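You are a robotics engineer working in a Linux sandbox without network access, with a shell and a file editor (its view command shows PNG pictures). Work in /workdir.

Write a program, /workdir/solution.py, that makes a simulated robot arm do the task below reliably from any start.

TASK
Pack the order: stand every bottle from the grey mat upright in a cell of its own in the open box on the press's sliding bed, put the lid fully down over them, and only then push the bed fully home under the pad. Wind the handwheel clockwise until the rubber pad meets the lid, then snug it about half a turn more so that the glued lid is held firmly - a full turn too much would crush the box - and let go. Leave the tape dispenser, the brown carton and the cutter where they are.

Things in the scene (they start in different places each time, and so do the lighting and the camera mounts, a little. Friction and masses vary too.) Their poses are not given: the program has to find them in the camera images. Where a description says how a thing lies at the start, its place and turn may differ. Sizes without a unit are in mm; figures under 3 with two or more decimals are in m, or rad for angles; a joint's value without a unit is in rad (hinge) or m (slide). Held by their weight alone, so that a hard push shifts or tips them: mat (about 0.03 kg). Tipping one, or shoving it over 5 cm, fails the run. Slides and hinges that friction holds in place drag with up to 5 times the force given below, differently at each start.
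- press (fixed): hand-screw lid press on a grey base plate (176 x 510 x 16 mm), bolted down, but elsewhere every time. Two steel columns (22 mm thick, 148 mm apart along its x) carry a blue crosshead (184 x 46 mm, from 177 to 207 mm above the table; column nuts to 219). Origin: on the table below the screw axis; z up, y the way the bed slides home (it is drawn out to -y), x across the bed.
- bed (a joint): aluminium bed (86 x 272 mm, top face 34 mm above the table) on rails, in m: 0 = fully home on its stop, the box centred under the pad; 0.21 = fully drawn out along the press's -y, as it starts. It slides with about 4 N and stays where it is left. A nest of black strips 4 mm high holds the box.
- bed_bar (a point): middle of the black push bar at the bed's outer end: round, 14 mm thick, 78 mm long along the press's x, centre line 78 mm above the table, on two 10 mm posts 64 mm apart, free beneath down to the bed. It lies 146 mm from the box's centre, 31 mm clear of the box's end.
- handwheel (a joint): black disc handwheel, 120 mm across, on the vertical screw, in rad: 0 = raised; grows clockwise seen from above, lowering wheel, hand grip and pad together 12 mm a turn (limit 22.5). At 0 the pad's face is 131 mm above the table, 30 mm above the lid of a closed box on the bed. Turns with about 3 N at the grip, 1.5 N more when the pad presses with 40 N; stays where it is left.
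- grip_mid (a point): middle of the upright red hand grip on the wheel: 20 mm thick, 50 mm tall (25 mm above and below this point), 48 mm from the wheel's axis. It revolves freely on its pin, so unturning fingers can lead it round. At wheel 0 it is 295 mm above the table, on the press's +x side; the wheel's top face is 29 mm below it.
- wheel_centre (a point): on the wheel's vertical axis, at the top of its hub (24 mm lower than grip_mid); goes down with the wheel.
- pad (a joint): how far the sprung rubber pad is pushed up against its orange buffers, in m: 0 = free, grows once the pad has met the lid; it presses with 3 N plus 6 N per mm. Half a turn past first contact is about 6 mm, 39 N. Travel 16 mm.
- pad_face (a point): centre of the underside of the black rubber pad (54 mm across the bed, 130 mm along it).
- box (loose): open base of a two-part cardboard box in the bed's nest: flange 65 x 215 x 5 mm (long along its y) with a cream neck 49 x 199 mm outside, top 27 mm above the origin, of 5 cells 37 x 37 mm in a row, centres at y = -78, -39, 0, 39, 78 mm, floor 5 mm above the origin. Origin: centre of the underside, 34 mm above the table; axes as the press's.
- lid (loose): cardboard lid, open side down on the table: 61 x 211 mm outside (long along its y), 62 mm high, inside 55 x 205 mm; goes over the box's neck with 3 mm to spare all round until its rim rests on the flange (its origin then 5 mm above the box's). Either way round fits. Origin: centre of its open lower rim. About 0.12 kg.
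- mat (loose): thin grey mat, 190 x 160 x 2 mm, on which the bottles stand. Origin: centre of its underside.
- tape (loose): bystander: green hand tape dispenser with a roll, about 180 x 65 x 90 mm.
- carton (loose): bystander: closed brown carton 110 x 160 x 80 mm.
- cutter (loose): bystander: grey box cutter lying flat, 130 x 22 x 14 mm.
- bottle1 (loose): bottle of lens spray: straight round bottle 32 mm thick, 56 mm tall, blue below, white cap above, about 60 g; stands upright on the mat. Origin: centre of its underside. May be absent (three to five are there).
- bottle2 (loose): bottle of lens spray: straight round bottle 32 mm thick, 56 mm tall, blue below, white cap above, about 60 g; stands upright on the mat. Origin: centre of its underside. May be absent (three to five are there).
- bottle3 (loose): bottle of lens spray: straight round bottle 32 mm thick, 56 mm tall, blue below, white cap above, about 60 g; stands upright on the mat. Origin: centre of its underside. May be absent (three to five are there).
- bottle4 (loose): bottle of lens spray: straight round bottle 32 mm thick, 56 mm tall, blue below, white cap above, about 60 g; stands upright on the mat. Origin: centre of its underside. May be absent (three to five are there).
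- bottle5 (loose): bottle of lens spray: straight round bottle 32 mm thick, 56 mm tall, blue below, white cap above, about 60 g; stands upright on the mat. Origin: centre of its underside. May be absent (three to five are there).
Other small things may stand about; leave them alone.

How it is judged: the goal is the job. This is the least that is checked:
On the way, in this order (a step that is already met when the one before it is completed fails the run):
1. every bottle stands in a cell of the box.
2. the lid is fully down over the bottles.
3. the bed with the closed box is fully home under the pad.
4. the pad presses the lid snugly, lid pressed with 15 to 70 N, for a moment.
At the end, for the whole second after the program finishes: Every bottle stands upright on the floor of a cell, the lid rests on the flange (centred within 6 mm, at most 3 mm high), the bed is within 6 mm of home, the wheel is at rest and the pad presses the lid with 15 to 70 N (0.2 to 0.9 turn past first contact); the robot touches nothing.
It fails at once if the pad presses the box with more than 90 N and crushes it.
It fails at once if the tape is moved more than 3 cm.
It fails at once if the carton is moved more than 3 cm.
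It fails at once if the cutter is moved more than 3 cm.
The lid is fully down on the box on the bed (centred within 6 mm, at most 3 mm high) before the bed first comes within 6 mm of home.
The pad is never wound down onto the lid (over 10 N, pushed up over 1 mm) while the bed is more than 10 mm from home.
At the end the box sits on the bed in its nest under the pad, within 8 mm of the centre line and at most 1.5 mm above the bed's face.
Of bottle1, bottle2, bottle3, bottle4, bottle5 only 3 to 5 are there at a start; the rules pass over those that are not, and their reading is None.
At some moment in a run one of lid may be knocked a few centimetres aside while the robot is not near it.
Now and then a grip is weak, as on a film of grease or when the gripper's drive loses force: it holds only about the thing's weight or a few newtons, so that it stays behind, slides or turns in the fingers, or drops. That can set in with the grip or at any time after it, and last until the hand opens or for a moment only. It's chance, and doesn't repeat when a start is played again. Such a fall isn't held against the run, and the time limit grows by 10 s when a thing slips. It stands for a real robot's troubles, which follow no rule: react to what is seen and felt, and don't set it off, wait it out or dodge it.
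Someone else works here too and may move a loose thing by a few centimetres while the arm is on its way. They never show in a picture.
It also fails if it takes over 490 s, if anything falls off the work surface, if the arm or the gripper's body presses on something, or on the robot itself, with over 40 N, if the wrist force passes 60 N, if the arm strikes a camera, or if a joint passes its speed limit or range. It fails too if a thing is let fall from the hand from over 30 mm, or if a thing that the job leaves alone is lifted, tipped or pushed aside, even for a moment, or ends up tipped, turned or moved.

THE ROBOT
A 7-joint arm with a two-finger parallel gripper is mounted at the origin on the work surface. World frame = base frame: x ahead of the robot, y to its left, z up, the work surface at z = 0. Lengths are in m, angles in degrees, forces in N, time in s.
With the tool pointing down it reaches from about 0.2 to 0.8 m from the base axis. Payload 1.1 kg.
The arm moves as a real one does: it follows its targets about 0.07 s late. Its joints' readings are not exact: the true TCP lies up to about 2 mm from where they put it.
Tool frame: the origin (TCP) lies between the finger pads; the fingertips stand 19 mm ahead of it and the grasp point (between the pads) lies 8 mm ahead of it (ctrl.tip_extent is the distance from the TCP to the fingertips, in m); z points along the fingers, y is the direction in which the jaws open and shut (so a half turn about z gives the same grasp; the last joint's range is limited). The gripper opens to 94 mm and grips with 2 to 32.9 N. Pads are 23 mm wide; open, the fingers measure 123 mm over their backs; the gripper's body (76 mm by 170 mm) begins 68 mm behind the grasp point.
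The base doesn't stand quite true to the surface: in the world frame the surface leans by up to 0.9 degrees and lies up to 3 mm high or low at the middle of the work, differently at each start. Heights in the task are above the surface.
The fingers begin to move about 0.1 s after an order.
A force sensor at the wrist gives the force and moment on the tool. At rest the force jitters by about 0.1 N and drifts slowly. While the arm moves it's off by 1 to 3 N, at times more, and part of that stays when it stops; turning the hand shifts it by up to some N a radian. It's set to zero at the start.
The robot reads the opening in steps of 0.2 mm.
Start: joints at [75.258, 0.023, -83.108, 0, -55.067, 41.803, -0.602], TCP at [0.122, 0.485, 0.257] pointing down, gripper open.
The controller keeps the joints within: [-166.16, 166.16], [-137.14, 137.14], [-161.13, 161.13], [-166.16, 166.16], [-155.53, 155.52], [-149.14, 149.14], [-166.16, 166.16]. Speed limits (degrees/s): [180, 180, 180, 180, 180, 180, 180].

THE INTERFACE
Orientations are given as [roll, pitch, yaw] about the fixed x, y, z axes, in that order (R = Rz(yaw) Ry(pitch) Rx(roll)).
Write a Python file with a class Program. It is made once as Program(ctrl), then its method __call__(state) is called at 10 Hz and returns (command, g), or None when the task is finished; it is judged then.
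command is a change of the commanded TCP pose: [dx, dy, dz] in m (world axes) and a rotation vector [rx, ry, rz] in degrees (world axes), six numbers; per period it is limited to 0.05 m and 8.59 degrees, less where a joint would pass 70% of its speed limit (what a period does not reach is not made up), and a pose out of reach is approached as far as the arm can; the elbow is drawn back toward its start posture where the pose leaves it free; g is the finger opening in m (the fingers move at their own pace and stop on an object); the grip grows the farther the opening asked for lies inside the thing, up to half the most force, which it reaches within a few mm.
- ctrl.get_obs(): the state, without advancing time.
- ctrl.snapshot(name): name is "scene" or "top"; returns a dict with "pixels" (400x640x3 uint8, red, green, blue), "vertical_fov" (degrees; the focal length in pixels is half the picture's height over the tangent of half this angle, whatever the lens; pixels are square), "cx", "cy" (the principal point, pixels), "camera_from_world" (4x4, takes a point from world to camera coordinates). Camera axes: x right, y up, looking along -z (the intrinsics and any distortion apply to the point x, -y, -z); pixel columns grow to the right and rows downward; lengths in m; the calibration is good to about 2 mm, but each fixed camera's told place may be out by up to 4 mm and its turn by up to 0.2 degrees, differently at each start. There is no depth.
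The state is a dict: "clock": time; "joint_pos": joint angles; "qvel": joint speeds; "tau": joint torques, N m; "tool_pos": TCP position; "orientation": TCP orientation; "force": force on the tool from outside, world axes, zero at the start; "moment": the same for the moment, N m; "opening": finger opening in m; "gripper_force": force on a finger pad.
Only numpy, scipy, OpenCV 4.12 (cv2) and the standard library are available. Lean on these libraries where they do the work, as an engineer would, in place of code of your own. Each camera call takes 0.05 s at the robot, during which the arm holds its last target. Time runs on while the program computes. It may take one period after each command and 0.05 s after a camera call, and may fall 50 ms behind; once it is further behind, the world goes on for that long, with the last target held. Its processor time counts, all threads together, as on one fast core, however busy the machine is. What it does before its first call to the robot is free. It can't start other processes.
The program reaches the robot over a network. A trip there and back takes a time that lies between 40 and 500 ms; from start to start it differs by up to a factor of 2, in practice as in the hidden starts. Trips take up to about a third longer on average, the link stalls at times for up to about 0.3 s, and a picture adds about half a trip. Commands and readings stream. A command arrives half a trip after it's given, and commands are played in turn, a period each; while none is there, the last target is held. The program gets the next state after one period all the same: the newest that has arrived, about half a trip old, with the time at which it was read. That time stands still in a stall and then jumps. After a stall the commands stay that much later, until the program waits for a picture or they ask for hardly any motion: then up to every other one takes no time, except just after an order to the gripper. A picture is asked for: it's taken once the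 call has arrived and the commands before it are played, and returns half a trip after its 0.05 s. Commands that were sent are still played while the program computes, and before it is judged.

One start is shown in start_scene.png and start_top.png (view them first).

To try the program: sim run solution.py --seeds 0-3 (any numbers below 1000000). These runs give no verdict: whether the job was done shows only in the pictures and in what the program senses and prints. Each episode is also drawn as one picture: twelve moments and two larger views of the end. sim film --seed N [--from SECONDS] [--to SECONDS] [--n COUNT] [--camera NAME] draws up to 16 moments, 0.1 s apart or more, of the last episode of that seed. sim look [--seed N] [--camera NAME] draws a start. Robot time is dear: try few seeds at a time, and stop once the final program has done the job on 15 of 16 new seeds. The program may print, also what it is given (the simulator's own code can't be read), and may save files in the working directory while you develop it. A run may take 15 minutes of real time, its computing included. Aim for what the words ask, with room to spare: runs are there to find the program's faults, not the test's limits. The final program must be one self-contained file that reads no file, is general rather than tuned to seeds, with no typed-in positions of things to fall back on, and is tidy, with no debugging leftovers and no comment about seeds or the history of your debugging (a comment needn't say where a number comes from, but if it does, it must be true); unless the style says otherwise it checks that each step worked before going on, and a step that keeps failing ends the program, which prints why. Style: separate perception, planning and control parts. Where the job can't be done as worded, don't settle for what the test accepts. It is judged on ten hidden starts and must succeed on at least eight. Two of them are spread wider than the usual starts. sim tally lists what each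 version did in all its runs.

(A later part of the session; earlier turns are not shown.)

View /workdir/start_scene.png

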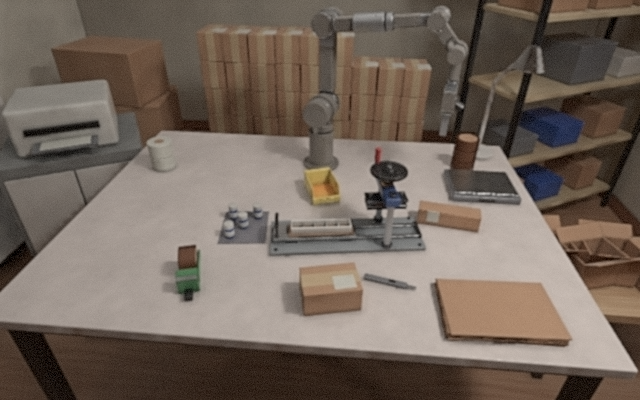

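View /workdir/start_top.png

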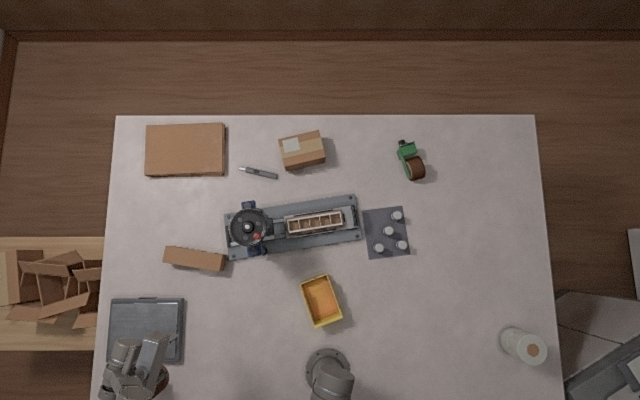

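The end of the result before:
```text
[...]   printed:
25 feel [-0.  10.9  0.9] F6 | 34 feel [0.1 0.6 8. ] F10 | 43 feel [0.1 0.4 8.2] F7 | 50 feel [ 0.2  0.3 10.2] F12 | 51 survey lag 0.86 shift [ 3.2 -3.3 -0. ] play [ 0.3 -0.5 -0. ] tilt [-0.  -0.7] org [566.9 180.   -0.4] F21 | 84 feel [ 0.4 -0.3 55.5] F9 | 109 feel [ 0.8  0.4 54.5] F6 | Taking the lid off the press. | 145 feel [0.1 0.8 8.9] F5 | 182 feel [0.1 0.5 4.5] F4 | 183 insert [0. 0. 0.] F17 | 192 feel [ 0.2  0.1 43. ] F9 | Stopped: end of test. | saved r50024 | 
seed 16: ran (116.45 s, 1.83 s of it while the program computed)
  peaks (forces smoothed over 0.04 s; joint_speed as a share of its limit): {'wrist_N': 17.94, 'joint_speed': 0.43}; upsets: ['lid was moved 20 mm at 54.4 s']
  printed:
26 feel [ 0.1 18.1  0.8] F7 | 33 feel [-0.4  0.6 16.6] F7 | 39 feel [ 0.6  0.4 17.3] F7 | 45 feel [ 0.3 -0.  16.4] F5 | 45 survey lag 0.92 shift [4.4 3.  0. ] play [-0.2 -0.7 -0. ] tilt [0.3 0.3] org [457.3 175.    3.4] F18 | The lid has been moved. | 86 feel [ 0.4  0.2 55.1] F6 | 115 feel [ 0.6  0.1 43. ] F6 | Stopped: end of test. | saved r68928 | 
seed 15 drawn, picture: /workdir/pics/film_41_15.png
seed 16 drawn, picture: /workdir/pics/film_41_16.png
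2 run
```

```bash
cd /workdir; cmp solution.py dev/keep.py; awk 'length>120{print FILENAME": "FNR}' solution.py; wc -l solution.py; sed -n '/= planning$/,$p' solution.py
```

```text
solution.py: 636
1199 solution.py
# ======================================================================== planning

ACROSS = np.pi / 2      # tool yaw with the jaws across the bed
ALONG = np.pi           # tool yaw with the jaws along the bed
BOTTLE_HOLD = 0.048     # TCP above a held bottle's foot: the tips stay clear of the neck
LID_HOLD = 0.046        # TCP above the held lid's rim
CARRY_BOTTOM = 0.115    # underside of a carried thing: above the packed bottles
TRAVEL_Z = CARRY_BOTTOM + BOTTLE_HOLD
FINGER_ROOM = 0.020     # how much wider than a thing the fingers open
Transfer = namedtuple("Transfer", "pick path place width")


def surveyed_frame(rough, bar_x, bar_y, plate_points):
    """The press's frame, from the bar's middle and the plate as felt in the rough frame."""
    points = np.array(plate_points)
    a, b, c = np.linalg.lstsq(np.c_[points[:, :2], np.ones(len(points))], points[:, 2], rcond=None)[0]
    if np.hypot(a, b) > np.radians(2):
        raise Failure("the touches on the base plate do not lie in a level plane")
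    tilt = Rotation.from_rotvec([b, -a, 0]).as_matrix()
    bar = np.array([bar_x, bar_y, a * bar_x + b * bar_y + c + BAR_Z - PLATE_TOP])
    return Frame(rough.to_world(bar - tilt @ [0, BAR_Y, BAR_Z]), rough.axes @ tilt)


def away_from(places, points, distance=0.02):
    """The points that, seen from above, are not at one of the places."""
    return [p for p in points if all(np.linalg.norm((p - q)[:2]) > distance for q in places)]


def as_posts(fallen):
    """Fallen bottles as obstacles: each counts as two upright ones, sunk to the same top height."""
    sunk = (BOTTLE_RADIUS - BOTTLE_HEIGHT) * Z
    return [centre + along * axis + sunk for centre, axis in fallen for along in (-0.014, 0.014)]


class Planner:
    """Chooses grasps and paths that keep the hand and its load clear of the press."""

    HAND = np.vstack([block((-0.021, 0.021), (-0.085, 0.085), (-0.155, -0.06)),         # body
                      block((-0.056, -0.021), (-0.015, 0.015), (-0.10, -0.06), 0.02),  # side housing
                      block((-0.021, 0.021), (-0.021, 0.021), (-0.25, -0.155), 0.02)])
    FINGER = block((-FINGER_HALF_WIDTH, FINGER_HALF_WIDTH), (0.0, 0.0145), (-0.06, TIP), 0.008)
    WRIST_MOTOR = block((-0.028, 0.028), (-0.122, 0.022), (-0.31, -0.25), 0.02)
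    LID = block((-0.031, 0.031), (-0.106, 0.106), (0.0, LID_HEIGHT), 0.02)
    TABLE = grid(np.arange(-0.55, 0.5, 0.003), np.arange(-1.0, 0.7, 0.003), 0.0)

    def __init__(self, frame, crank_angle, cluttered=False):
        """cluttered tells which points of TABLE are taken by bystanders."""
        self.base = frame.from_world(np.zeros(3))
        bar = (np.abs(self.TABLE - BAR_Y * Y)[..., :2] < [BAR_LENGTH / 2, BAR_RADIUS]).all(-1)
        self.relief = np.where(cluttered | bar, 0.09, support_height(self.TABLE))
        wheel = np.vstack([r * circle(40) + z * Z for r in (0.02, 0.04, 0.06) for z in (0.235, 0.25, 0.27)])
        self.press = cKDTree(np.vstack([
            block((-0.085, -0.063), (-0.011, 0.011), (0.0, 0.177)),     # columns
            block((0.063, 0.085), (-0.011, 0.011), (0.0, 0.177)),
            block((-0.092, 0.092), (-0.023, 0.023), (0.177, 0.219)),    # crosshead
            block((-0.030, 0.030), (-0.066, 0.066), (0.115, 0.170)),    # pad
            block((-0.010, 0.010), (-0.010, 0.010), (0.26, GRIP_TOP)) + grip_top(crank_angle) * [1, 1, 0],
            wheel]))

    def bearing(self, pos):
        return np.arctan2(pos[1] - self.base[1], pos[0] - self.base[0])

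    def wrist_axis(self, pose):
        """Direction of the last pitch joint, which lies across the forearm and the tool."""
        along = pose.axes()[:, 2]
        axis = np.cross(turn(self.bearing(pose.pos - 0.28 * along))[:, 0], along)
        return axis / np.linalg.norm(axis)

    def reachable(self, pose):
        axes = pose.axes()
        wrist = pose.pos - 0.28 * axes[:, 2]
        return (all(0.24 < np.linalg.norm((p - self.base)[:2]) < 0.79 for p in (pose.pos, wrist))
                and abs(self.bearing(pose.pos) + np.pi - pose.yaw) < np.radians(150)
                and self.wrist_axis(pose) @ axes[:, 1] > np.cos(np.radians(145)))

    def hand_points(self, pose, opening, load=()):
        """Outline of the hand and wrist; load holds more points, in the tool's frame."""
        axes, sideways = pose.axes(), self.wrist_axis(pose)
        motor = self.WRIST_MOTOR @ [np.cross(sideways, axes[:, 2]), sideways, axes[:, 2]]
        finger = self.FINGER + opening / 2 * Y
        return np.vstack([np.vstack([self.HAND, finger, finger * [1, -1, 1], *load]) @ axes.T, motor]) + pose.pos

    def clearance(self, pose, load=()):
        """Distance to the press's head, 0.05 at most."""
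        points = self.hand_points(pose, FULL_OPENING, load)
        return min(self.press.query(points, distance_upper_bound=0.05)[0].min(), 0.05)

    def room(self, pose, opening, bottles):
        """Sideways room between the hand and everything known, 0.009 at most."""
        points = self.hand_points(pose, opening)
        low = points[points[:, 2] < 0.1]
        room = self.clearance(pose) - 0.01
        for bottle in bottles:
            beside = low[low[:, 2] < bottle[2] + BOTTLE_HEIGHT + 0.003]
            room = np.min(np.linalg.norm((beside - bottle)[:, :2], axis=1) - BOTTLE_RADIUS, initial=room)
        for margin in (0.003, 0.006, 0.009):
            around = low + margin * circle(8)[:, None]
            cells = ((around - self.TABLE[0, 0]) / 0.003)[..., :2].T
            if (ndimage.map_coordinates(self.relief, cells, order=0).T > low[:, 2] - 0.001).any():
                return min(room, margin - 0.003)
        return min(room, 0.009)

    def path(self, start, goal, load=()):
        """Waypoints to the goal: straight, else round the press's head, else over it."""
        def free(a, b):
            count = int(np.linalg.norm(b.pos - a.pos) / 0.02 + abs(b.yaw - a.yaw) / 0.2) + 3
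            poses = (a.toward(b, share) for share in np.linspace(0, 1, count)[1:])
            return all(self.clearance(p, load) >= margin and np.linalg.norm((p.pos - self.base)[:2]) > 0.22
                       for p in poses)

        margin = min(0.025, self.clearance(start, load) - 0.003, self.clearance(goal, load) - 0.003)
        routes = [[goal]]
        for side in np.sign(self.base[0]) * np.array([0.17, 0.215, 0.26]):
            for yaw in (goal.yaw, start.yaw):
                beside = [Pose(np.array([side, np.clip(end.pos[1], -0.175, 0.175), end.pos[2]]), yaw, end.pitch)
                          for end in (start, goal)]
                aside = start.shifted((side - start.pos[0]) * X)
                routes += [[*beside, goal], [aside, *beside, goal]]
        for route in routes:
            if all(free(a, b) for a, b in zip([start] + route, route)):
                return route
        over = GRIP_TOP + 0.08
        return [start.at_height(over), goal.at_height(over), goal]

    def lookout(self, eye, spot, distance, yaw):
        """A pose near a spot, beyond it as the top camera sees it, so the arm does not hide it."""
        pos = np.array([spot[0], spot[1] + np.sign(spot[1] - eye[1]) * distance, TRAVEL_Z])
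        radial = (pos - self.base) * [1, 1, 0]
        return Pose(pos - radial * max(0.0, 1 - 0.74 / np.linalg.norm(radial)), yaw)

    def lid_transfer(self, source, source_z, target, target_z):
        """Moves the lid, held upright at its middle if there is room, else leaning or off centre."""
        options = []
        for lean, offset, cost in ((0, 0, 0), (0.3, 0, 0.004), (0.55, 0, 0.006), (0.3, 0.025, 0.008),
                                   (0.55, 0.025, 0.010), (0, 0.045, 0.012), (0.55, 0.045, 0.014),
                                   (0, 0.065, 0.016), (0.3, 0.065, 0.017)):
            for sign, halves in product((1, -1) if cost else (1,), range(-1, 3)):
                yaw = ACROSS + wrap(source[2], np.pi) + np.pi * halves
                hold = np.array([sign * offset, 0, LID_HOLD])
                pick = Pose(placed([*source[:2], yaw], hold + source_z * Z), yaw, sign * lean)
                for end_yaw in yaw + wrap(target[2] - source[2], np.pi) + np.array([0, np.pi, -np.pi]):
                    place = Pose(placed([*target[:2], end_yaw], hold + target_z * Z), end_yaw, pick.pitch)
                    if self.reachable(pick) and self.reachable(place):
                        room = min(self.clearance(p.shifted(z * Z)) for p in (pick, place) for z in (0, 0.05, 0.1))
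                        effort = 1e-4 * (abs(yaw - ACROSS) + 2 * abs(end_yaw - yaw))
                        if room > 0.008:
                            options.append((min(room, 0.022) - cost - effort, pick, place))
                        break
        if not options:
            raise Failure("there is no room to grasp the lid")
        _, pick, place = max(options, key=lambda option: option[0])
        load = (placed(source, self.LID + source_z * Z) - pick.pos) @ pick.axes()
        lifted = pick.at_height(LID_HOLD + max(CARRY_BOTTOM, source_z + 0.085))
        path = [lifted] + self.path(lifted, place.at_height(lifted.pos[2]), [load])
        return Transfer(pick, path, place, 2 * LID_HALF[0])

    def crank_pose(self, pos):
        """Tool pose for working at the handwheel; far out, the wrist leans back to stay in reach."""
        lean = np.clip((np.linalg.norm(self.base[:2]) - 0.62) / 0.28, 0.0, 0.4)
        return Pose(pos, self.bearing(np.zeros(3)) + np.pi, lean)

    def bottle_pick(self, foot, others):
        """Grasp of a standing bottle: with the jaws as they will be in the box, if there is room."""
        picks = [Pose(foot + BOTTLE_HOLD * Z, ACROSS + angle) for angle in np.radians([0, 30, -30, 60, 90, 120])]
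        return self.roomiest(picks, 2 * BOTTLE_RADIUS, others, 0.006)

    def roomiest(self, poses, width, bottles, enough=0.009):
        """The first of the reachable poses with the most room, or None if none has any."""
        rooms = [min(self.room(p, width + FINGER_ROOM, bottles), enough) if self.reachable(p) else 0 for p in poses]
        return poses[np.argmax(rooms)] if max(rooms, default=0) > 0.002 else None

    def rescue(self, centre, axis, mat, others):
        """Stands a lying bottle on the mat, or failing that lays it there; None if neither is possible.

        To stand it up, the hand grasps it leaning one way and swings it upright about the jaw axis.
        """
        spots = placed(mat, grid([0, -0.055, 0.055], [0, -0.042, 0.042], MAT_TOP).reshape(-1, 3))
        spots = [s for s in spots if all(np.linalg.norm((s - b)[:2]) > 0.05 for b in others)][:3]
        width, height = 2 * BOTTLE_RADIUS, BOTTLE_RADIUS + 0.0095
        heading, fall = np.arctan2(axis[1], axis[0]), np.arccos(axis[2])
        ways = [(heading + np.pi * (sign < 0), sign * lean, sign * (lean - fall), 0.008, width)
                for lean in (0.7, 0.5) for sign in (-1, 1)]
        ways += [(heading + np.pi / 2 * k, 0.0, 0.0, 0.0, BOTTLE_HEIGHT if k % 2 else width) for k in (0, 2, 1, 3)]
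        for yaw, pitch, end_pitch, capward, span in ways:
            yaw = self.bearing(centre) + np.pi + wrap(yaw - self.bearing(centre) - np.pi)
            pick = self.roomiest([Pose(centre + capward * axis + (height - BOTTLE_RADIUS) * Z, yaw, pitch)], span, others)
            if pick is None:
                continue
            rise = BOTTLE_HEIGHT / 2 + (pick.pos - centre) @ axis if pitch else height
            places = [Pose(spot + rise * Z, self.bearing(spot) + np.pi + swing, end_pitch)
                      for swing in (0, 0.6, -0.6, 1.2, -1.2) for spot in spots]
            place = self.roomiest(places, span, others)
            if place is not None:
                over = TRAVEL_Z + 0.02
                path = [pick.at_height(over), place.at_height(over)._replace(pitch=0.0), place.at_height(over)]
                return Transfer(pick, path, place, span)
        return None


# ========================================================================= control

class Arm:
    """Motion primitives. Each is a generator that yields one (command, opening) per period."""

    def __init__(self, state):
        self.frame = WORLD
        self.lag = 1.0          # s from giving a command to reading its effect
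        self.forces = deque(maxlen=3)
        self.update(state)
        self.opening = FULL_OPENING
        self.sent_pos = np.array(state["tool_pos"])
        self.sent_axes = self.measured_rotation()
        bearing = np.arctan2(self.sent_pos[1], self.sent_pos[0])
        self.pose = Pose(self.sent_pos, bearing + np.pi + wrap(np.radians(state["orientation"][2]) - bearing - np.pi))

    def update(self, state):
        self.state = state
        self.forces.append(state["force"])

    def use_frame(self, frame):
        change = frame.axes.T @ self.frame.axes
        self.pose = Pose(frame.from_world(self.frame.to_world(self.pose.pos)),
                         self.pose.yaw + np.arctan2(change[1, 0], change[0, 0]))
        self.frame = frame

    def measured_rotation(self):
        return Rotation.from_euler("xyz", self.state["orientation"], degrees=True)

    def position(self):
        return self.frame.from_world(self.state["tool_pos"])

    def force(self):
        return self.state["force"] @ self.frame.axes

    def steady_force(self):
        return np.mean(self.forces, 0) @ self.frame.axes

    def holds(self, width, tolerance=0.008):
        return abs(self.state["opening"] - width) < tolerance

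    def holds_firmly(self, width):
        return self.holds(width, 0.003) and self.state["gripper_force"] > 9

    def command(self, pose):
        pos = self.frame.to_world(pose.pos)
        axes = Rotation.from_matrix(self.frame.axes @ pose.axes())
        change = np.r_[pos - self.sent_pos, (axes * self.sent_axes.inv()).as_rotvec(degrees=True)]
        self.pose, self.sent_pos, self.sent_axes = pose, pos, axes
        return change, self.opening

    def wait(self, extra=0.0):
        """Holds still until the readings show the effect of all commands given."""
        until = self.state["clock"] + self.lag + extra
        periods = (self.lag + extra) / PERIOD
        while periods > 0 or self.state["clock"] < until:
            periods -= 1
            yield self.command(self.pose)

    def move(self, goal, speed=0.22, stop=None):
        """Smooth straight move at a mean speed; returns False if stop() cut it short."""
        start = self.pose
        distance = np.linalg.norm(goal.pos - start.pos)
        duration = max(distance / speed, 2.5 * np.sqrt(distance),
                       abs(goal.yaw - start.yaw) / 0.8 + abs(goal.pitch - start.pitch) / 0.4)
        for u in np.linspace(0, 1, int(duration / PERIOD) + 2)[1:]:
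            if stop and stop():
                return False
            yield self.command(start.toward(goal, u * u * (3 - 2 * u)))
        return True

    def settle(self):
        """Comes to rest in free air and trims away what is left between command and reading."""
< truncated lines 275-453 >
...ady_force() - rest)[0]
            gap = arm.state["opening"] - BAR_LENGTH
            middle = arm.position()[0] + np.sign(push) * max(gap, 0.0) / 2
            yield from arm.move(arm.pose.shifted((middle - arm.pose.pos[0]) * X))
            if abs(gap) < 0.001:
                yield from arm.fingers(FULL_OPENING)
                return middle
            yield from arm.wait(0.3)
        raise Failure("the fingers do not close on the push bar's ends")

    # ---- handling

    def pick(self, pose, width, free_below):
        """Straddles a thing from just above and grasps it; feels its way down to a TCP height."""
        arm = self.arm
        yield from arm.settle()
        if (yield from arm.feel(pose.at_height(free_below), overshoot=0.005)) is not None:
            return False
        yield from arm.move(pose, 0.05)
        return (yield from arm.grasp(width))

    def carry(self, path, width):
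        """Follows a path with a thing in hand; returns whether it is still there."""
        arm = self.arm
        for pose in path:
            if not (yield from arm.move(pose, stop=lambda: not arm.holds(width))):
                print("The load slipped from the fingers.")
                return False
        return True

    def insert(self, seat, width):
        """Lowers the held thing past the neck's top and lets go, trying nearby if it catches.

        Returns the offset at which it went in, or None.
        """
        arm = self.arm
        seat, neck = seat.shifted(self.play), NECK_TOP - BOX_FLOOR
        for offset in self.SEARCH:
            yield from arm.move(seat.shifted(offset).at_height(arm.pose.pos[2]))
            yield from arm.settle()
            if not arm.holds(width):
                break
            contact = yield from arm.feel(seat.shifted(offset - 0.004 * Z), 3.0, 0.0045)
            short = 0.0 if contact is None else contact[2] - seat.pos[2]
            if short > 2 * neck or not arm.holds(width):
                break
            if short < neck - 0.004:
                yield from arm.fingers(width + FINGER_ROOM)
                return offset
            yield from arm.move(arm.pose.at_height(contact[2] + 0.005))
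        return None

    def set_down(self, pose, width, slack):
        """Lowers the held thing until it is felt to stand, and lets go."""
        arm = self.arm
        yield from arm.move(pose.shifted(slack * Z))
        yield from arm.settle()
        yield from arm.feel(pose.shifted(-0.008 * Z), 3.0, 0.004)
        yield from arm.fingers(width + FINGER_ROOM)

    def stand_back(self, aside=0.0):
        """Goes to where the top camera sees the mat, the press and the lid."""
        yield from self.travel(self.planner.lookout(self.first.eye, self.mat + aside * X, 0.14, ACROSS))

    # ---- bottles

    def pack_bottles(self):
        total = max(len(find_bottles(self.first, self.mat)), 3)
        last = np.zeros(3)
        for _ in range(total + 9):
            standing, fallen, filled, side = yield from self.count_bottles(total)
            if not standing and not fallen:
                return
            bottles = standing + as_posts(fallen) + [np.array([0, y, BOX_FLOOR]) for y in CELL_Y[filled]]
            rescue = first_of(self.planner.rescue(centre, axis, self.mat, away_from([centre], bottles))
                              for centre, axis in fallen)
            standing.sort(key=lambda foot: np.linalg.norm(foot - self.arm.pose.pos))
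            pick = first_of(self.planner.bottle_pick(foot, away_from([foot], bottles)) for foot in standing)
            cells = away_from(as_posts(fallen), [y * Y for y in CELL_Y[~filled]], 0.036)
            if rescue:
                yield from self.rescue_bottle(rescue)
            elif pick and cells:
                is_new, last = np.linalg.norm(pick.pos - last) > 0.004, pick.pos
                yield from self.pack_bottle(pick, cells[0][1], side if is_new else None)
        raise Failure(f"only {filled.sum()} of {total} bottles could be grasped and packed")

    def count_bottles(self, total):
        """Accounts for every bottle; returns those standing, those fallen, the filled cells and a side view."""
        for aside in (0.0, 0.12, -0.12):
            yield from self.stand_back(aside)
            side, top = self.look("scene"), self.look("top")
            fallen = find_leaning_bottles(top)
            fallen += [b for b in find_lying_bottles(top) if away_from(as_posts(fallen), [b[0]])]
            posts = as_posts(fallen)
            filled = filled_cells(top) & [bool(away_from(posts, [y * Y])) for y in CELL_Y]
            standing = away_from(posts, find_bottles(top, self.mat))
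            if len(standing) + len(fallen) + filled.sum() < total:
                standing += away_from(posts + standing, find_standing_strays(top, side))
            if len(standing) + len(fallen) + filled.sum() >= total:
                return standing, fallen, filled, side
        raise Failure("a bottle is nowhere to be seen")

    def pack_bottle(self, pick, cell_y, side):
        """side, if given, is a side view against which to check that the bottle has not been moved."""
        arm, width = self.arm, 2 * BOTTLE_RADIUS
        foot = pick.pos - BOTTLE_HOLD * Z
        level = foot[2] + BOTTLE_HEIGHT + TIP       # the fingertips are level with the cap
        arm.opening = width + FINGER_ROOM
        yield from arm.move(pick.at_height(TRAVEL_Z - 0.03))
        yield from arm.move(pick.at_height(level + 0.006))
        body = foot + block((-0.01, 0.01), (-0.022, 0.022), (0, 0.04))
        if side and not looks_the_same(side, self.look("scene"), body):
            return
        if not (yield from self.pick(pick, width, level - 0.004)):
            return
        along = (arm.position() - foot) @ turn(pick.yaw)[:, 0]      # the jaws centre it the other way
        seat = Pose(np.array([0, cell_y + along, BOX_FLOOR + BOTTLE_HOLD]) + self.aim, ACROSS)
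        path = [pick.at_height(TRAVEL_Z), seat.at_height(TRAVEL_Z)]
        if not (yield from self.carry(path + [seat.shifted(0.033 * Z)], width)):
            return
        offset = yield from self.insert(seat, width)
        if offset is not None:
            self.aim = self.aim + 0.9 * offset.clip(-0.003, 0.003)
        elif (yield from self.carry(path[::-1], width)):
            yield from self.set_down(pick, width, 0.028)

    def rescue_bottle(self, transfer):
        arm, pick = self.arm, transfer.pick
        print("Picking up a fallen bottle.")
        arm.opening = transfer.width + FINGER_ROOM
        yield from self.travel(transfer.path[0]._replace(pitch=0.0))
        yield from arm.move(transfer.path[0])
        yield from arm.settle()
        yield from arm.move(pick.shifted(0.035 * Z))
        if ((yield from self.pick(pick, transfer.width, pick.pos[2]))
                and (yield from self.carry(transfer.path, transfer.width))):
            yield from self.set_down(transfer.place, transfer.width, 0.015)

    # ---- lid

    def close_box(self):
        arm = self.arm
        last = np.zeros(2)
        for _ in range(6):
            spot, views = yield from self.sight_lid()
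            if over_plate(placed(spot, Planner.LID), -0.006).any():
                if (yield from self.retrieve_lid(spot)):
                    return
                continue
            pick, path, seat, width = self.planner.lid_transfer(spot, 0.0, BOX_Y * Y, BOX_FLOOR)
            arm.opening = width + FINGER_ROOM
            yield from self.travel(path[0])
            yield from arm.move(pick.at_height(LID_HEIGHT + TIP + 0.01))
            is_new, last = np.linalg.norm(spot[:2] - last) > 0.004, spot[:2]
            if is_new and any(lid_has_moved(view, self.look(name), spot) for name, view in views.items()):
                print("The lid has been moved.")
                continue
            if not (yield from self.pick(pick, width, LID_HEIGHT + TIP - 0.004)):
                continue
            along = (arm.position() - pick.pos) @ turn(pick.yaw)[:, 0]
            if not (yield from self.carry(path, width)):
                continue
            if (yield from self.insert(seat.shifted(along * turn(seat.yaw)[:, 0]), width)) is not None:
                if abs((yield from self.feel_lid(BOX_Y * Y, BOX_FLOOR + 0.022)) - BOX_FLOOR) < 0.002:
                    return
            elif (yield from self.carry(path[::-1], width)):
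                yield from self.set_down(pick, width, 0.04)
        raise Failure("the lid keeps failing to go onto the box")

    def sight_lid(self):
        """Looks for the lid from beyond the place where it lay, else from beyond the mat."""
        yaw = self.planner.lid_transfer(self.lid_home, 0.0, BOX_Y * Y, BOX_FLOOR).pick.yaw
        near = self.planner.lookout(self.first.eye, self.lid_home, 0.17, yaw).at_height(0.25)
        for going in (self.travel(near), self.stand_back()):
            yield from going
            views = {name: self.look(name) for name in ("scene", "top")}
            spot = find_lid(views["top"], self.bystanders)
            if spot is not None:
                return spot, views
        raise Failure("the lid is not in sight, or has turned over")

    def feel_lid(self, spot, highest):
        """Height of the lid's rim, from pressing on the middle of its top."""
        arm = self.arm
        top = Pose(np.array([*spot[:2], LID_HEIGHT + TIP]), arm.pose.yaw)
        yield from self.travel(top.at_height(max(TRAVEL_Z, top.pos[2] + highest)))
        arm.opening = 0.01
        yield from arm.move(top.shifted((highest + 0.002) * Z))
        yield from arm.settle()
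        contact = yield from arm.feel(top.shifted(-0.004 * Z), overshoot=0.004)
        if contact is None:
            raise Failure("the lid is not felt where it was seen")
        return contact[2] - top.pos[2]

    def retrieve_lid(self, spot):
        """Returns whether a lid that lies on the press is fully down; if not, takes it back to the table."""
        arm = self.arm
        height = yield from self.feel_lid(spot, BOX_FLOOR + BOTTLE_HEIGHT)
        if np.linalg.norm((spot - BOX_Y * Y)[:2]) < 0.008 and abs(height - BOX_FLOOR) < 0.002:
            return True
        print("Taking the lid off the press.")
        pick, path, place, width = self.planner.lid_transfer(spot, height, self.lid_home, 0.0)
        yield from self.travel(path[0])
        arm.opening = FULL_OPENING
        yield from arm.move(pick.at_height(height + LID_HEIGHT + TIP + 0.015))
        if (yield from self.pick(pick, width, pick.pos[2])) and (yield from self.carry(path, width)):
            yield from self.set_down(place, width, 0.04)
        return False

    # ---- press

    def push_bed(self):
        """Pushes the bar with the closed fingers until the bed is felt to meet its stop."""
        arm = self.arm
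        start = Pose(np.array([0, BAR_Y - BAR_RADIUS - FINGER_HALF_WIDTH, BAR_Z + 0.006]), arm.pose.yaw)
        home = start.shifted(BED_TRAVEL * Y)
        yield from self.travel(start.shifted(-0.008 * Y).at_height(TRAVEL_Z))
        arm.opening = 0.0
        yield from arm.move(start.shifted(-0.008 * Y))
        yield from arm.settle()
        rest = arm.steady_force()
        if not (yield from arm.move(home.shifted(-0.006 * Y), 0.04, lambda: (rest - arm.force())[1] > 35)):
            yield from arm.move(arm.pose._replace(pos=arm.position() - 0.005 * Y))
            raise Failure("the bed jams on its way home")
        yield from arm.wait()
        stop = yield from arm.feel(home.shifted(0.035 * Y), 5.0, 0.005)
        yield from arm.move(arm.pose._replace(pos=arm.position() - 0.015 * Y))
        if stop is None or not -0.003 < stop[1] - home.pos[1] < 0.008:
            raise Failure("the bed does not stop at home")

    def wind_press(self):
        """Winds to half a turn past the angle at which the pad meets the closed lid."""
        turns = 0.5
        for _ in range(6):
            wheel = yield from self.measure_wheel(turns)
            if abs(wheel - WHEEL_SNUG) < 0.7:
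                yield from self.arm.move(self.arm.pose.shifted(0.05 * Z))
                yield from self.arm.wait()
                return
            turns = (yield from self.crank(wheel, WHEEL_SNUG)) / (2 * np.pi)
        raise Failure("the hand grip keeps slipping from the fingers")

    def measure_wheel(self, turns):
        """The wheel's angle: the part of a turn by sight, the whole turns from the grip's height."""
        arm = self.arm
        above = GRIP_TOP + TIP + 0.02
        aside = self.planner.crank_pose(np.array([0, min(-0.22, self.first.eye[1] - 0.08), above]))
        yield from arm.move(arm.pose.at_height(above))
        yield from arm.move(aside)
        angle = find_crank_angle(self.look("top"), turns)
        over = self.planner.crank_pose(grip_top(angle))
        reach = TIP * np.cos(over.pitch) + FINGER_HALF_WIDTH * np.sin(over.pitch)
        highest = grip_top(2 * np.pi * max(turns - 1, 0))[2]
        arm.opening = 0.0
        yield from arm.move(over.at_height(above))
        yield from arm.move(over.at_height(highest + reach + 0.006))
        yield from arm.settle()
        contact = yield from arm.feel(over.at_height(GRIP_TOP + reach - 0.048), 3.0)
        if contact is None:
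            raise Failure("the hand grip is not felt where it was seen")
        yield from arm.move(over.at_height(contact[2] + 0.006))
        by_height = (GRIP_TOP + reach - contact[2]) / SCREW_LEAD
        return by_height + wrap(angle - by_height)

    def crank(self, wheel, goal):
        """Grasps the grip from above, leads it round and lets go; returns the angle aimed at last."""
        arm = self.arm

        def holding(angle):
            return self.planner.crank_pose(grip_top(angle) - 0.013 * Z)

        yield from arm.fingers(0.05)
        yield from arm.move(holding(wheel), 0.05)
        rest = arm.steady_force()
        if (yield from arm.grasp(GRIP_WIDTH)):
            rate, give = 0.0, np.zeros(3)
            while wheel != goal and arm.holds_firmly(GRIP_WIDTH) and np.linalg.norm(arm.force() - rest) < 38:
                rate = min(rate + 0.1, 0.8 if wheel < WHEEL_CONTACT else 0.5)
                wheel = np.clip(goal, wheel - rate * PERIOD, wheel + rate * PERIOD)
                # The circle yields slowly to a lasting force, so the arm does not strain against the screw.
                give = np.clip(give + 1.5e-5 * PERIOD * (arm.force() - rest), -0.003, 0.003)
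                yield arm.command(holding(wheel).shifted(give))
            if wheel == goal:
                yield from arm.wait()
        yield from arm.fingers(0.05)
        return wheel


class Program:
    def __init__(self, ctrl):
        self.ctrl = ctrl
        self.arm = self.steps = None

    def __call__(self, state):
        if self.arm is None:
            self.arm = Arm(state)
            self.steps = Job(self.ctrl, self.arm).run()
        self.arm.update(state)
        return next(self.steps, None)
```

```bash
cd /workdir; PYTHONPATH=dev python3 - <<'E'
from ed import *
rep('''            pick = self.roomiest([Pose(centre + capward * axis + (height - BOTTLE_RADIUS) * Z, yaw, pitch)], span, others)
''','''            tcp = centre + capward * axis + (height - BOTTLE_RADIUS) * Z
            pick = self.roomiest([Pose(tcp, yaw, pitch)], span, others)
''')
rep("        ways = [(heading + np.pi *","        # Each way: yaw, lean at the grasp, lean at the mat, offset toward the cap, width grasped.\n        ways = [(heading + np.pi *")
rep("< 0.79 for p","< 0.82 for p")
rep("rest) < 38:","rest) < 42:")
rep("(-0.155, -0.06)),         # body","(-0.155, -0.06)),        # body")
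rep('''        yield from arm.wait()
        stop = yield from arm.feel(home.shifted(0.035 * Y), 5.0, 0.005)
        yield from arm.move(arm.pose._replace(pos=arm.position() - 0.015 * Y))
        if stop is None or not -0.003 < stop[1] - home.pos[1] < 0.008:
''','''        for _ in range(3):
            yield from arm.wait()
            stop = yield from arm.feel(home.shifted(0.035 * Y), 5.0, 0.005)
            is_home = stop is not None and -0.003 < stop[1] - home.pos[1] < 0.008
            if is_home or stop is None:
                break
        yield from arm.move(arm.pose._replace(pos=arm.position() - 0.015 * Y))
        if not is_home:
''')
rep('''            if abs(wheel - WHEEL_SNUG) < 0.7:
''','''            if abs(wheel - WHEEL_SNUG) < 0.7:
                print(f"The wheel stands {(wheel - WHEEL_CONTACT) / (2 * np.pi):.2f} turn past contact.")
''')
rep('''            if not standing and not fallen:
''','''            if not standing and not fallen:
                print(f"{filled.sum()} bottles are in the box.")
''')
rep('''            if missed:
                break
''','''            if missed:
                break
            print("The grip was weak.")
''')
# stop = a rise over the sliding drag, not over the force left at rest
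rep('''        for _ in range(3):
            yield from arm.wait()
            stop = yield from arm.feel(home.shifted(0.035 * Y), 5.0, 0.005)
''','''        sliding = arm.steady_force()
        for _ in range(3):
            yield from arm.wait()
            relaxed = max((arm.steady_force() - sliding)[1], 0.0)       # drag that builds up again first
            stop = yield from arm.feel(home.shifted(0.035 * Y), relaxed + 5.0, 0.005)
''')
save()
E
sim run solution.py --seeds 100-107 | awk '/^    /{sub(/^ +/,"");printf "%s | ",$0;next}{print "\n"$0}' | grep -v '^$'
```

```text
seed 100: ran (266.97 s, 1.93 s of it while the program computed)
  peaks (forces smoothed over 0.04 s; joint_speed as a share of its limit): {'wrist_N': 24.83, 'joint_speed': 0.44}; upsets: ['lid knocked at 19.3 s']
  printed:
The grip was weak. | 4 bottles are in the box. | The wheel stands 0.48 turn past contact. | Done: the order is packed and pressed. | 
seed 101: ran (219.42 s, 1.81 s of it while the program computed)
  peaks (forces smoothed over 0.04 s; joint_speed as a share of its limit): {'wrist_N': 23.01, 'joint_speed': 0.38}; upsets: ['lid knocked at 32.3 s']
  printed:
3 bottles are in the box. | The wheel stands 0.51 turn past contact. | Done: the order is packed and pressed. | 
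seed 102: ran (267.58 s, 2.2 s of it while the program computed)
  peaks (forces smoothed over 0.04 s; joint_speed as a share of its limit): {'wrist_N': 24.6, 'joint_speed': 0.4}; upsets: ['lid knocked at 55.2 s', 'lid was moved 26 mm at 157.7 s']
  printed:
The grip was weak. | 4 bottles are in the box. | The lid has been moved. | The wheel stands 0.51 turn past contact. | Done: the order is packed and pressed. | 
seed 103: ran (293.34 s, 2.06 s of it while the program computed)
  peaks (forces smoothed over 0.04 s; joint_speed as a share of its limit): {'wrist_N': 22.41, 'joint_speed': 0.37}; upsets: ['lid knocked at 35.3 s', 'lid was moved 18 mm at 180.8 s']
  printed:
5 bottles are in the box. | The wheel stands 0.51 turn past contact. | Done: the order is packed and pressed. | 
seed 104: ran (290.47 s, 1.99 s of it while the program computed)
  peaks (forces smoothed over 0.04 s; joint_speed as a share of its limit): {'wrist_N': 24.16, 'joint_speed': 0.4}; upsets: ['lid knocked at 29.8 s']
  printed:
The grip was weak. | 4 bottles are in the box. | The wheel stands 0.51 turn past contact. | Done: the order is packed and pressed. | 
seed 105: ran (252.07 s, 2.19 s of it while the program computed)
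  peaks (forces smoothed over 0.04 s; joint_speed as a share of its limit): {'wrist_N': 24.28, 'joint_speed': 0.38}; upsets: ['lid knocked at 47.3 s', 'lid was moved 29 mm at 139.2 s']
  printed:
4 bottles are in the box. | The lid has been moved. | The wheel stands 0.49 turn past contact. | Done: the order is packed and pressed. | 
seed 106: ran (256.97 s, 1.77 s of it while the program computed)
  peaks (forces smoothed over 0.04 s; joint_speed as a share of its limit): {'wrist_N': 22.84, 'joint_speed': 0.37}; upsets: ['lid knocked at 52.4 s']
  printed:
3 bottles are in the box. | The wheel stands 0.49 turn past contact. | Done: the order is packed and pressed. | 
seed 107: ran (281.11 s, 2.19 s of it while the program computed)
  peaks (forces smoothed over 0.04 s; joint_speed as a share of its limit): {'wrist_N': 24.44, 'joint_speed': 0.42}; upsets: ['lid knocked at 18.9 s']
  printed:
5 bottles are in the box. | The wheel stands 0.51 turn past contact. | Done: the order is packed and pressed. | 
seed 100 drawn, picture: /workdir/pics/film_49_100.png
seed 101 drawn, picture: /workdir/pics/film_49_101.png
seed 102 drawn, picture: /workdir/pics/film_49_102.png
seed 103 drawn, picture: /workdir/pics/film_49_103.png
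seed 104 drawn, picture: /workdir/pics/film_49_104.png
seed 105 drawn, picture: /workdir/pics/film_49_105.png
seed 106 drawn, picture: /workdir/pics/film_49_106.png
seed 107 drawn, picture: /workdir/pics/film_49_107.png
8 run
```

```bash
cd /workdir; sim run solution.py --seeds 108-115 | awk '/^    /{sub(/^ +/,"");printf "%s | ",$0;next}{print "\n"$0}' | grep -v -e '^$' -e drawn; cat > dev/ends.py <<'E'
import cv2,glob,numpy as np
for n,r in(('a',range(100,108)),('b',range(108,116))):
    o=[]
    for s in r:
        m=cv2.imread(sorted(glob.glob(f'pics/film_*_{s}.png'))[-1])
        a=cv2.resize(m[60:225,:300],(600,330),interpolation=cv2.INTER_CUBIC)[:,40:520];b=m[795:1125,640:1120].copy();cv2.putText(b,str(s),(5,20),0,.7,(0,0,255),2)
        o.append(np.hstack([a,b]))
    cv2.imwrite(f'pics/{n}.png',np.vstack([np.hstack(o[k:k+2]) for k in range(0,8,2)]))
E
python3 dev/ends.py
```

View /workdir/pics/a.png

View /workdir/pics/b.png

```text
seed 108: ran (313.66 s, 2.03 s of it while the program computed)
  peaks (forces smoothed over 0.04 s; joint_speed as a share of its limit): {'wrist_N': 22.43, 'joint_speed': 0.37}; upsets: ['lid knocked at 35.5 s', 'lid was moved 27 mm at 195.3 s']
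  printed:
5 bottles are in the box. | The wheel stands 0.51 turn past contact. | Done: the order is packed and pressed. | 
seed 109: ran (222.01 s, 1.87 s of it while the program computed)
  peaks (forces smoothed over 0.04 s; joint_speed as a share of its limit): {'wrist_N': 25.44, 'joint_speed': 0.43}
  printed:
3 bottles are in the box. | The wheel stands 0.51 turn past contact. | Done: the order is packed and pressed. | 
seed 110: ran (258.94 s, 2.2 s of it while the program computed)
  peaks (forces smoothed over 0.04 s; joint_speed as a share of its limit): {'wrist_N': 24.17, 'joint_speed': 0.37}; upsets: ['lid knocked at 40.9 s']
  printed:
4 bottles are in the box. | The wheel stands 0.48 turn past contact. | Done: the order is packed and pressed. | 
seed 111: ran (266.8 s, 1.88 s of it while the program computed)
  peaks (forces smoothed over 0.04 s; joint_speed as a share of its limit): {'wrist_N': 26.14, 'joint_speed': 0.4}; upsets: ['lid knocked at 24.4 s']
  printed:
3 bottles are in the box. | The wheel stands 0.50 turn past contact. | Done: the order is packed and pressed. | 
seed 112: ran (321.37 s, 2.08 s of it while the program computed)
  peaks (forces smoothed over 0.04 s; joint_speed as a share of its limit): {'wrist_N': 24.21, 'joint_speed': 0.37}; upsets: ['lid knocked at 33.0 s']
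  printed:
5 bottles are in the box. | The wheel stands 0.48 turn past contact. | Done: the order is packed and pressed. | 
seed 113: ran (286.2 s, 1.96 s of it while the program computed)
  peaks (forces smoothed over 0.04 s; joint_speed as a share of its limit): {'wrist_N': 24.55, 'joint_speed': 0.43}
  printed:
4 bottles are in the box. | The wheel stands 0.48 turn past contact. | Done: the order is packed and pressed. | 
seed 114: ran (282.87 s, 2.1 s of it while the program computed)
  peaks (forces smoothed over 0.04 s; joint_speed as a share of its limit): {'wrist_N': 25.41, 'joint_speed': 0.39}; upsets: ['lid knocked at 51.6 s']
  printed:
5 bottles are in the box. | The wheel stands 0.49 turn past contact. | Done: the order is packed and pressed. | 
seed 115: ran (251.73 s, 1.82 s of it while the program computed)
  peaks (forces smoothed over 0.04 s; joint_speed as a share of its limit): {'wrist_N': 23.99, 'joint_speed': 0.39}; upsets: ['lid knocked at 9.1 s']
  printed:
The grip was weak. | The grip was weak. | 3 bottles are in the box. | The wheel stands 0.50 turn past contact. | Done: the order is packed and pressed. | 
8 run
```

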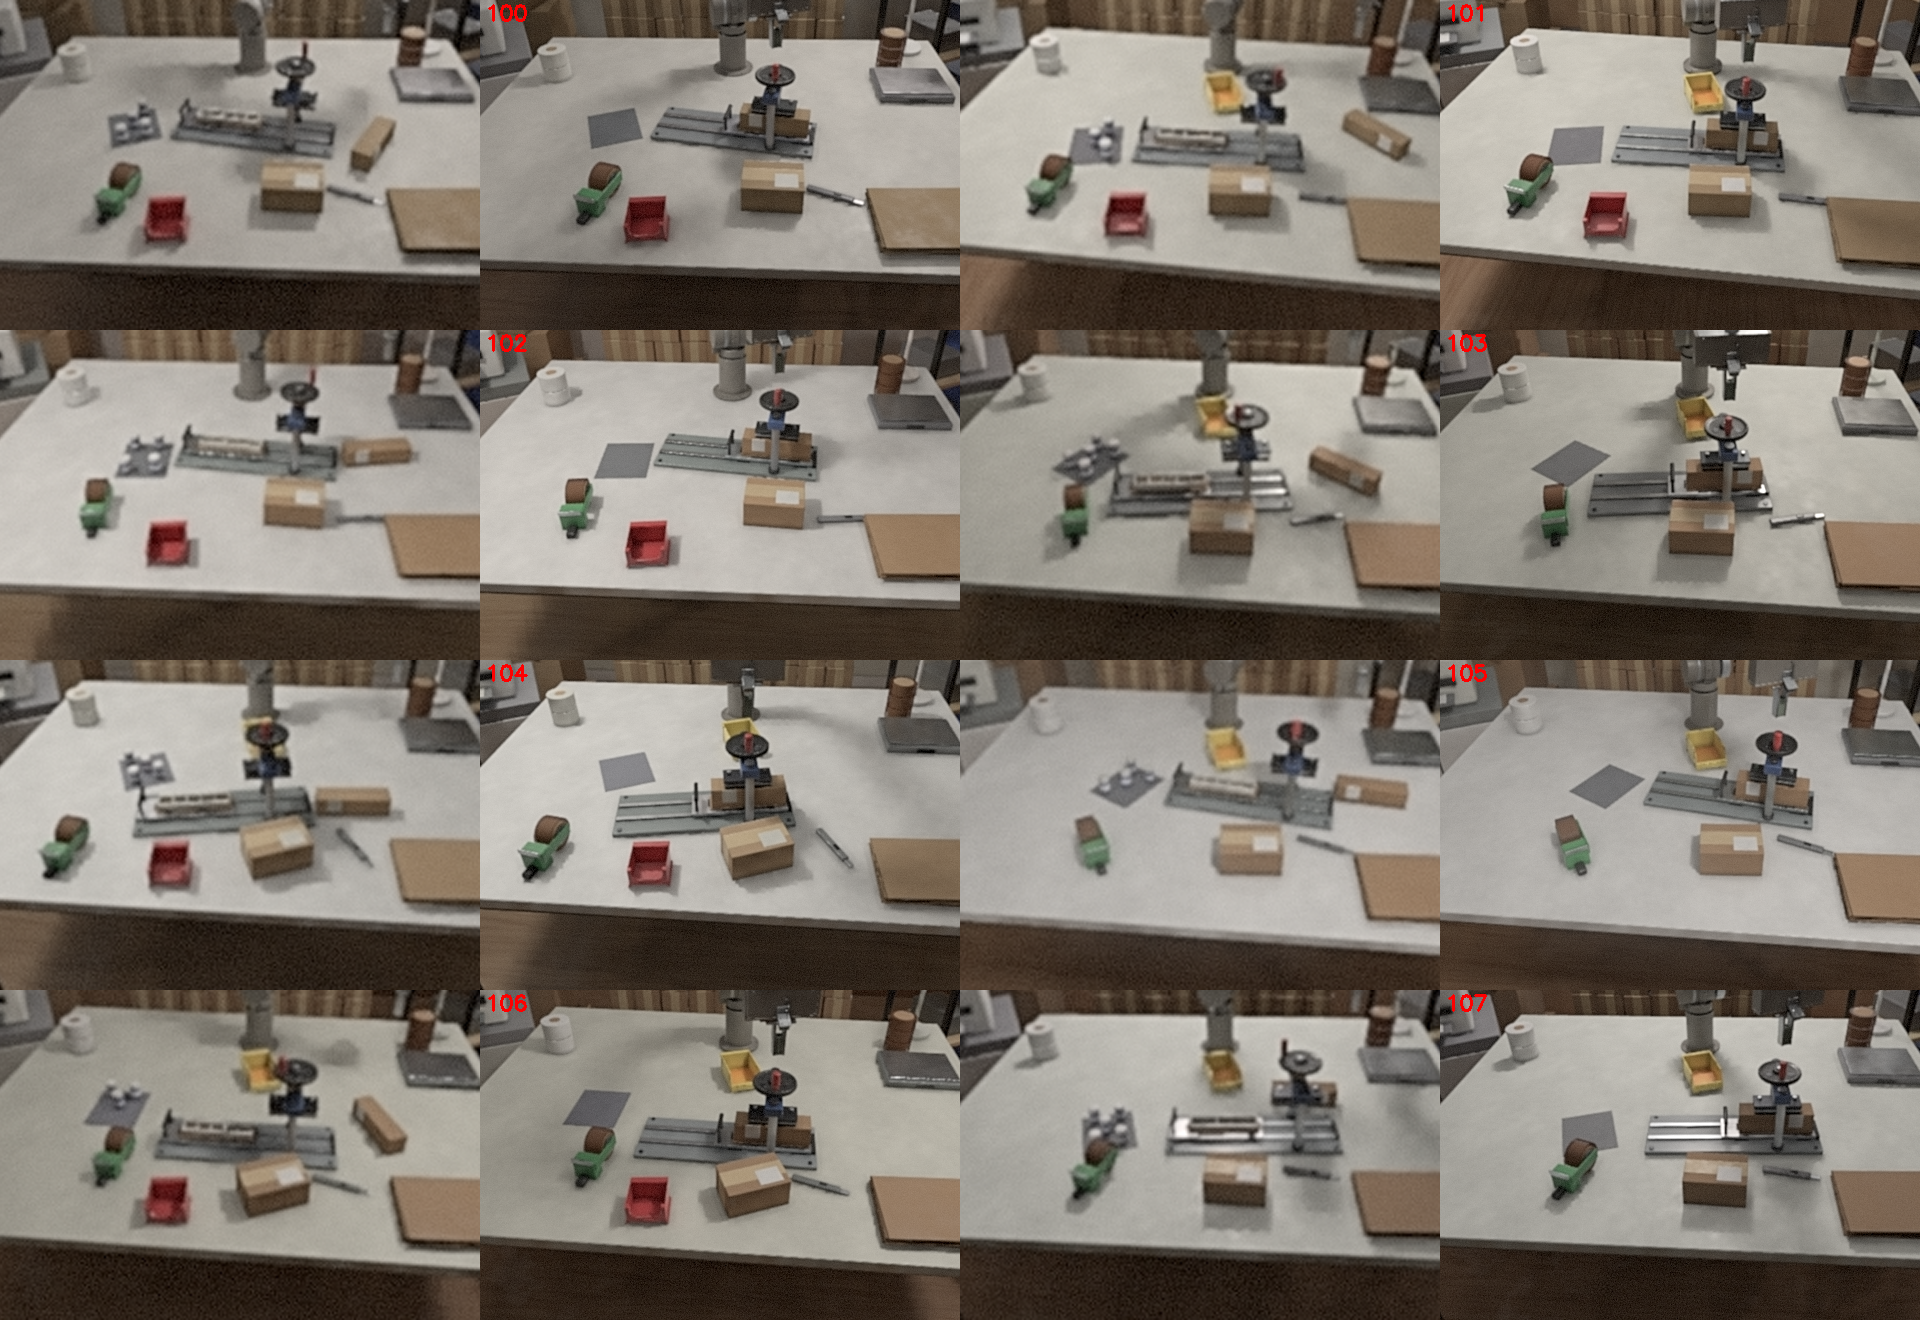

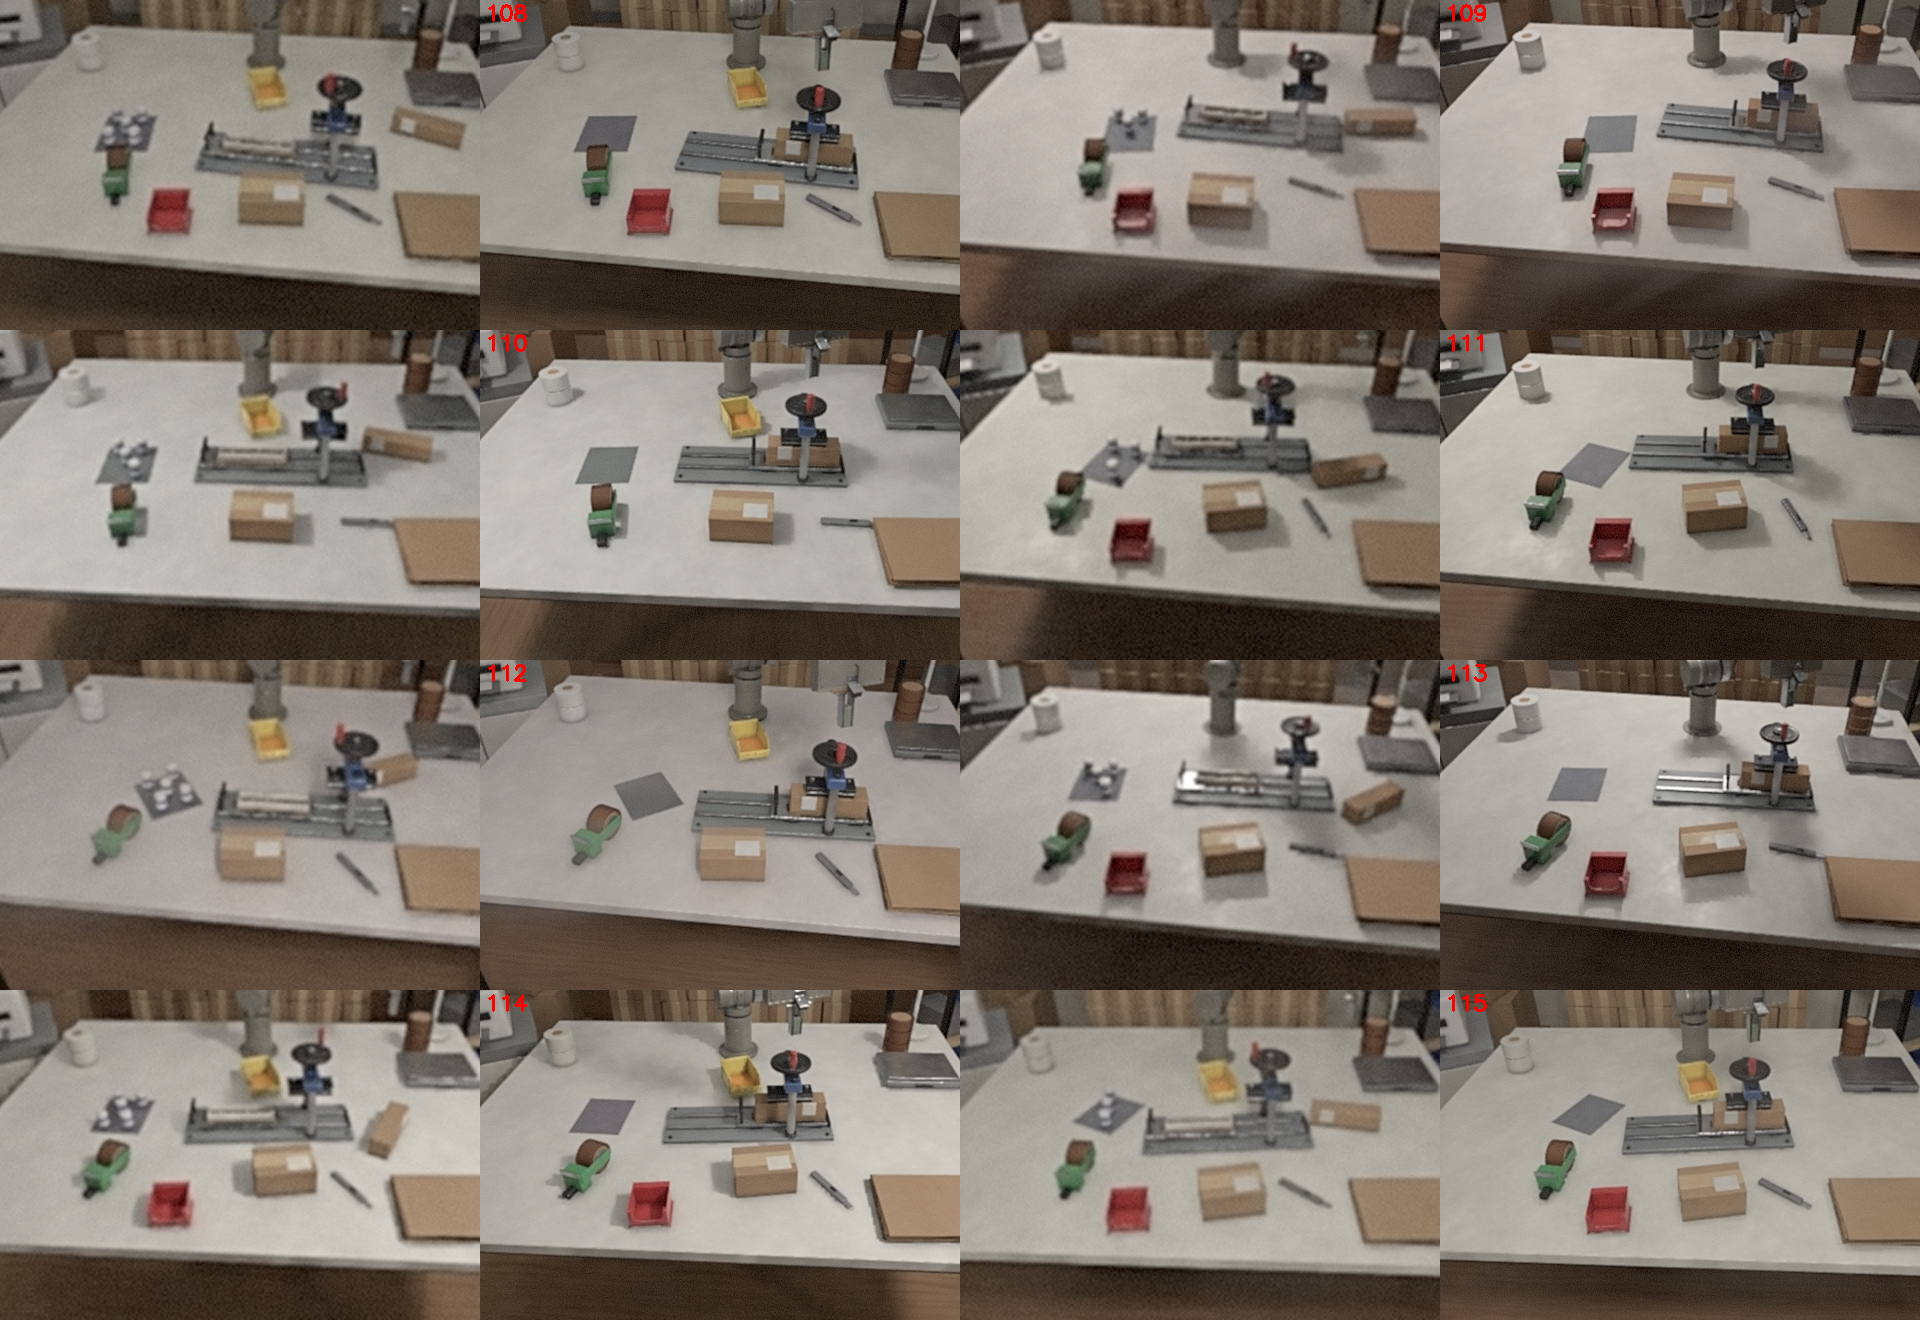

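```bash
cd /workdir; sim tally | tail -15; grep -nE "seed|open\(|pickle|TODO|debug" solution.py; awk 'length>120' solution.py | wc -l
```

```text
version 1, dev/grab.py: 2 runs, on seeds 0-1; peak wrist force 0 N, highest fall 0 mm, largest shift of a thing to be left alone 0 mm
version 2, dev/grab.py: 18 runs, on seeds 2-19; peak wrist force 0 N, highest fall 0 mm, largest shift of a thing to be left alone 0 mm
version 3, dev/e1.py: 1 runs, on seeds 3; peak wrist force 20 N, highest fall 0 mm, largest shift of a thing to be left alone 0 mm
version 4, dev/traced.py: 2 runs, on seeds 0-1; peak wrist force 29 N, highest fall 0 mm, largest shift of a thing to be left alone 0 mm
version 5, dev/traced.py: 6 runs, on seeds 2-7; peak wrist force 33 N, highest fall 0 mm, largest shift of a thing to be left alone 4 mm
version 6, dev/traced.py: 2 runs, on seeds 1-2; peak wrist force 23 N, highest fall 94 mm, largest shift of a thing to be left alone 2 mm
version 7, dev/traced.py: 4 runs, on seeds 8-11; peak wrist force 34 N, highest fall 99 mm, largest shift of a thing to be left alone 0 mm
version 8, dev/traced.py: 4 runs, on seeds 8,12-14; peak wrist force 22 N, highest fall 96 mm, largest shift of a thing to be left alone 4 mm
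version 9, dev/traced.py: 2 runs, on seeds 15-16; peak wrist force 21 N, highest fall 4 mm, largest shift of a thing to be left alone 0 mm
version 10, solution.py as it stands: 16 runs, on seeds 100-115; peak wrist force 26 N, highest fall 1 mm, largest shift of a thing to be left alone 0 mm
0
```

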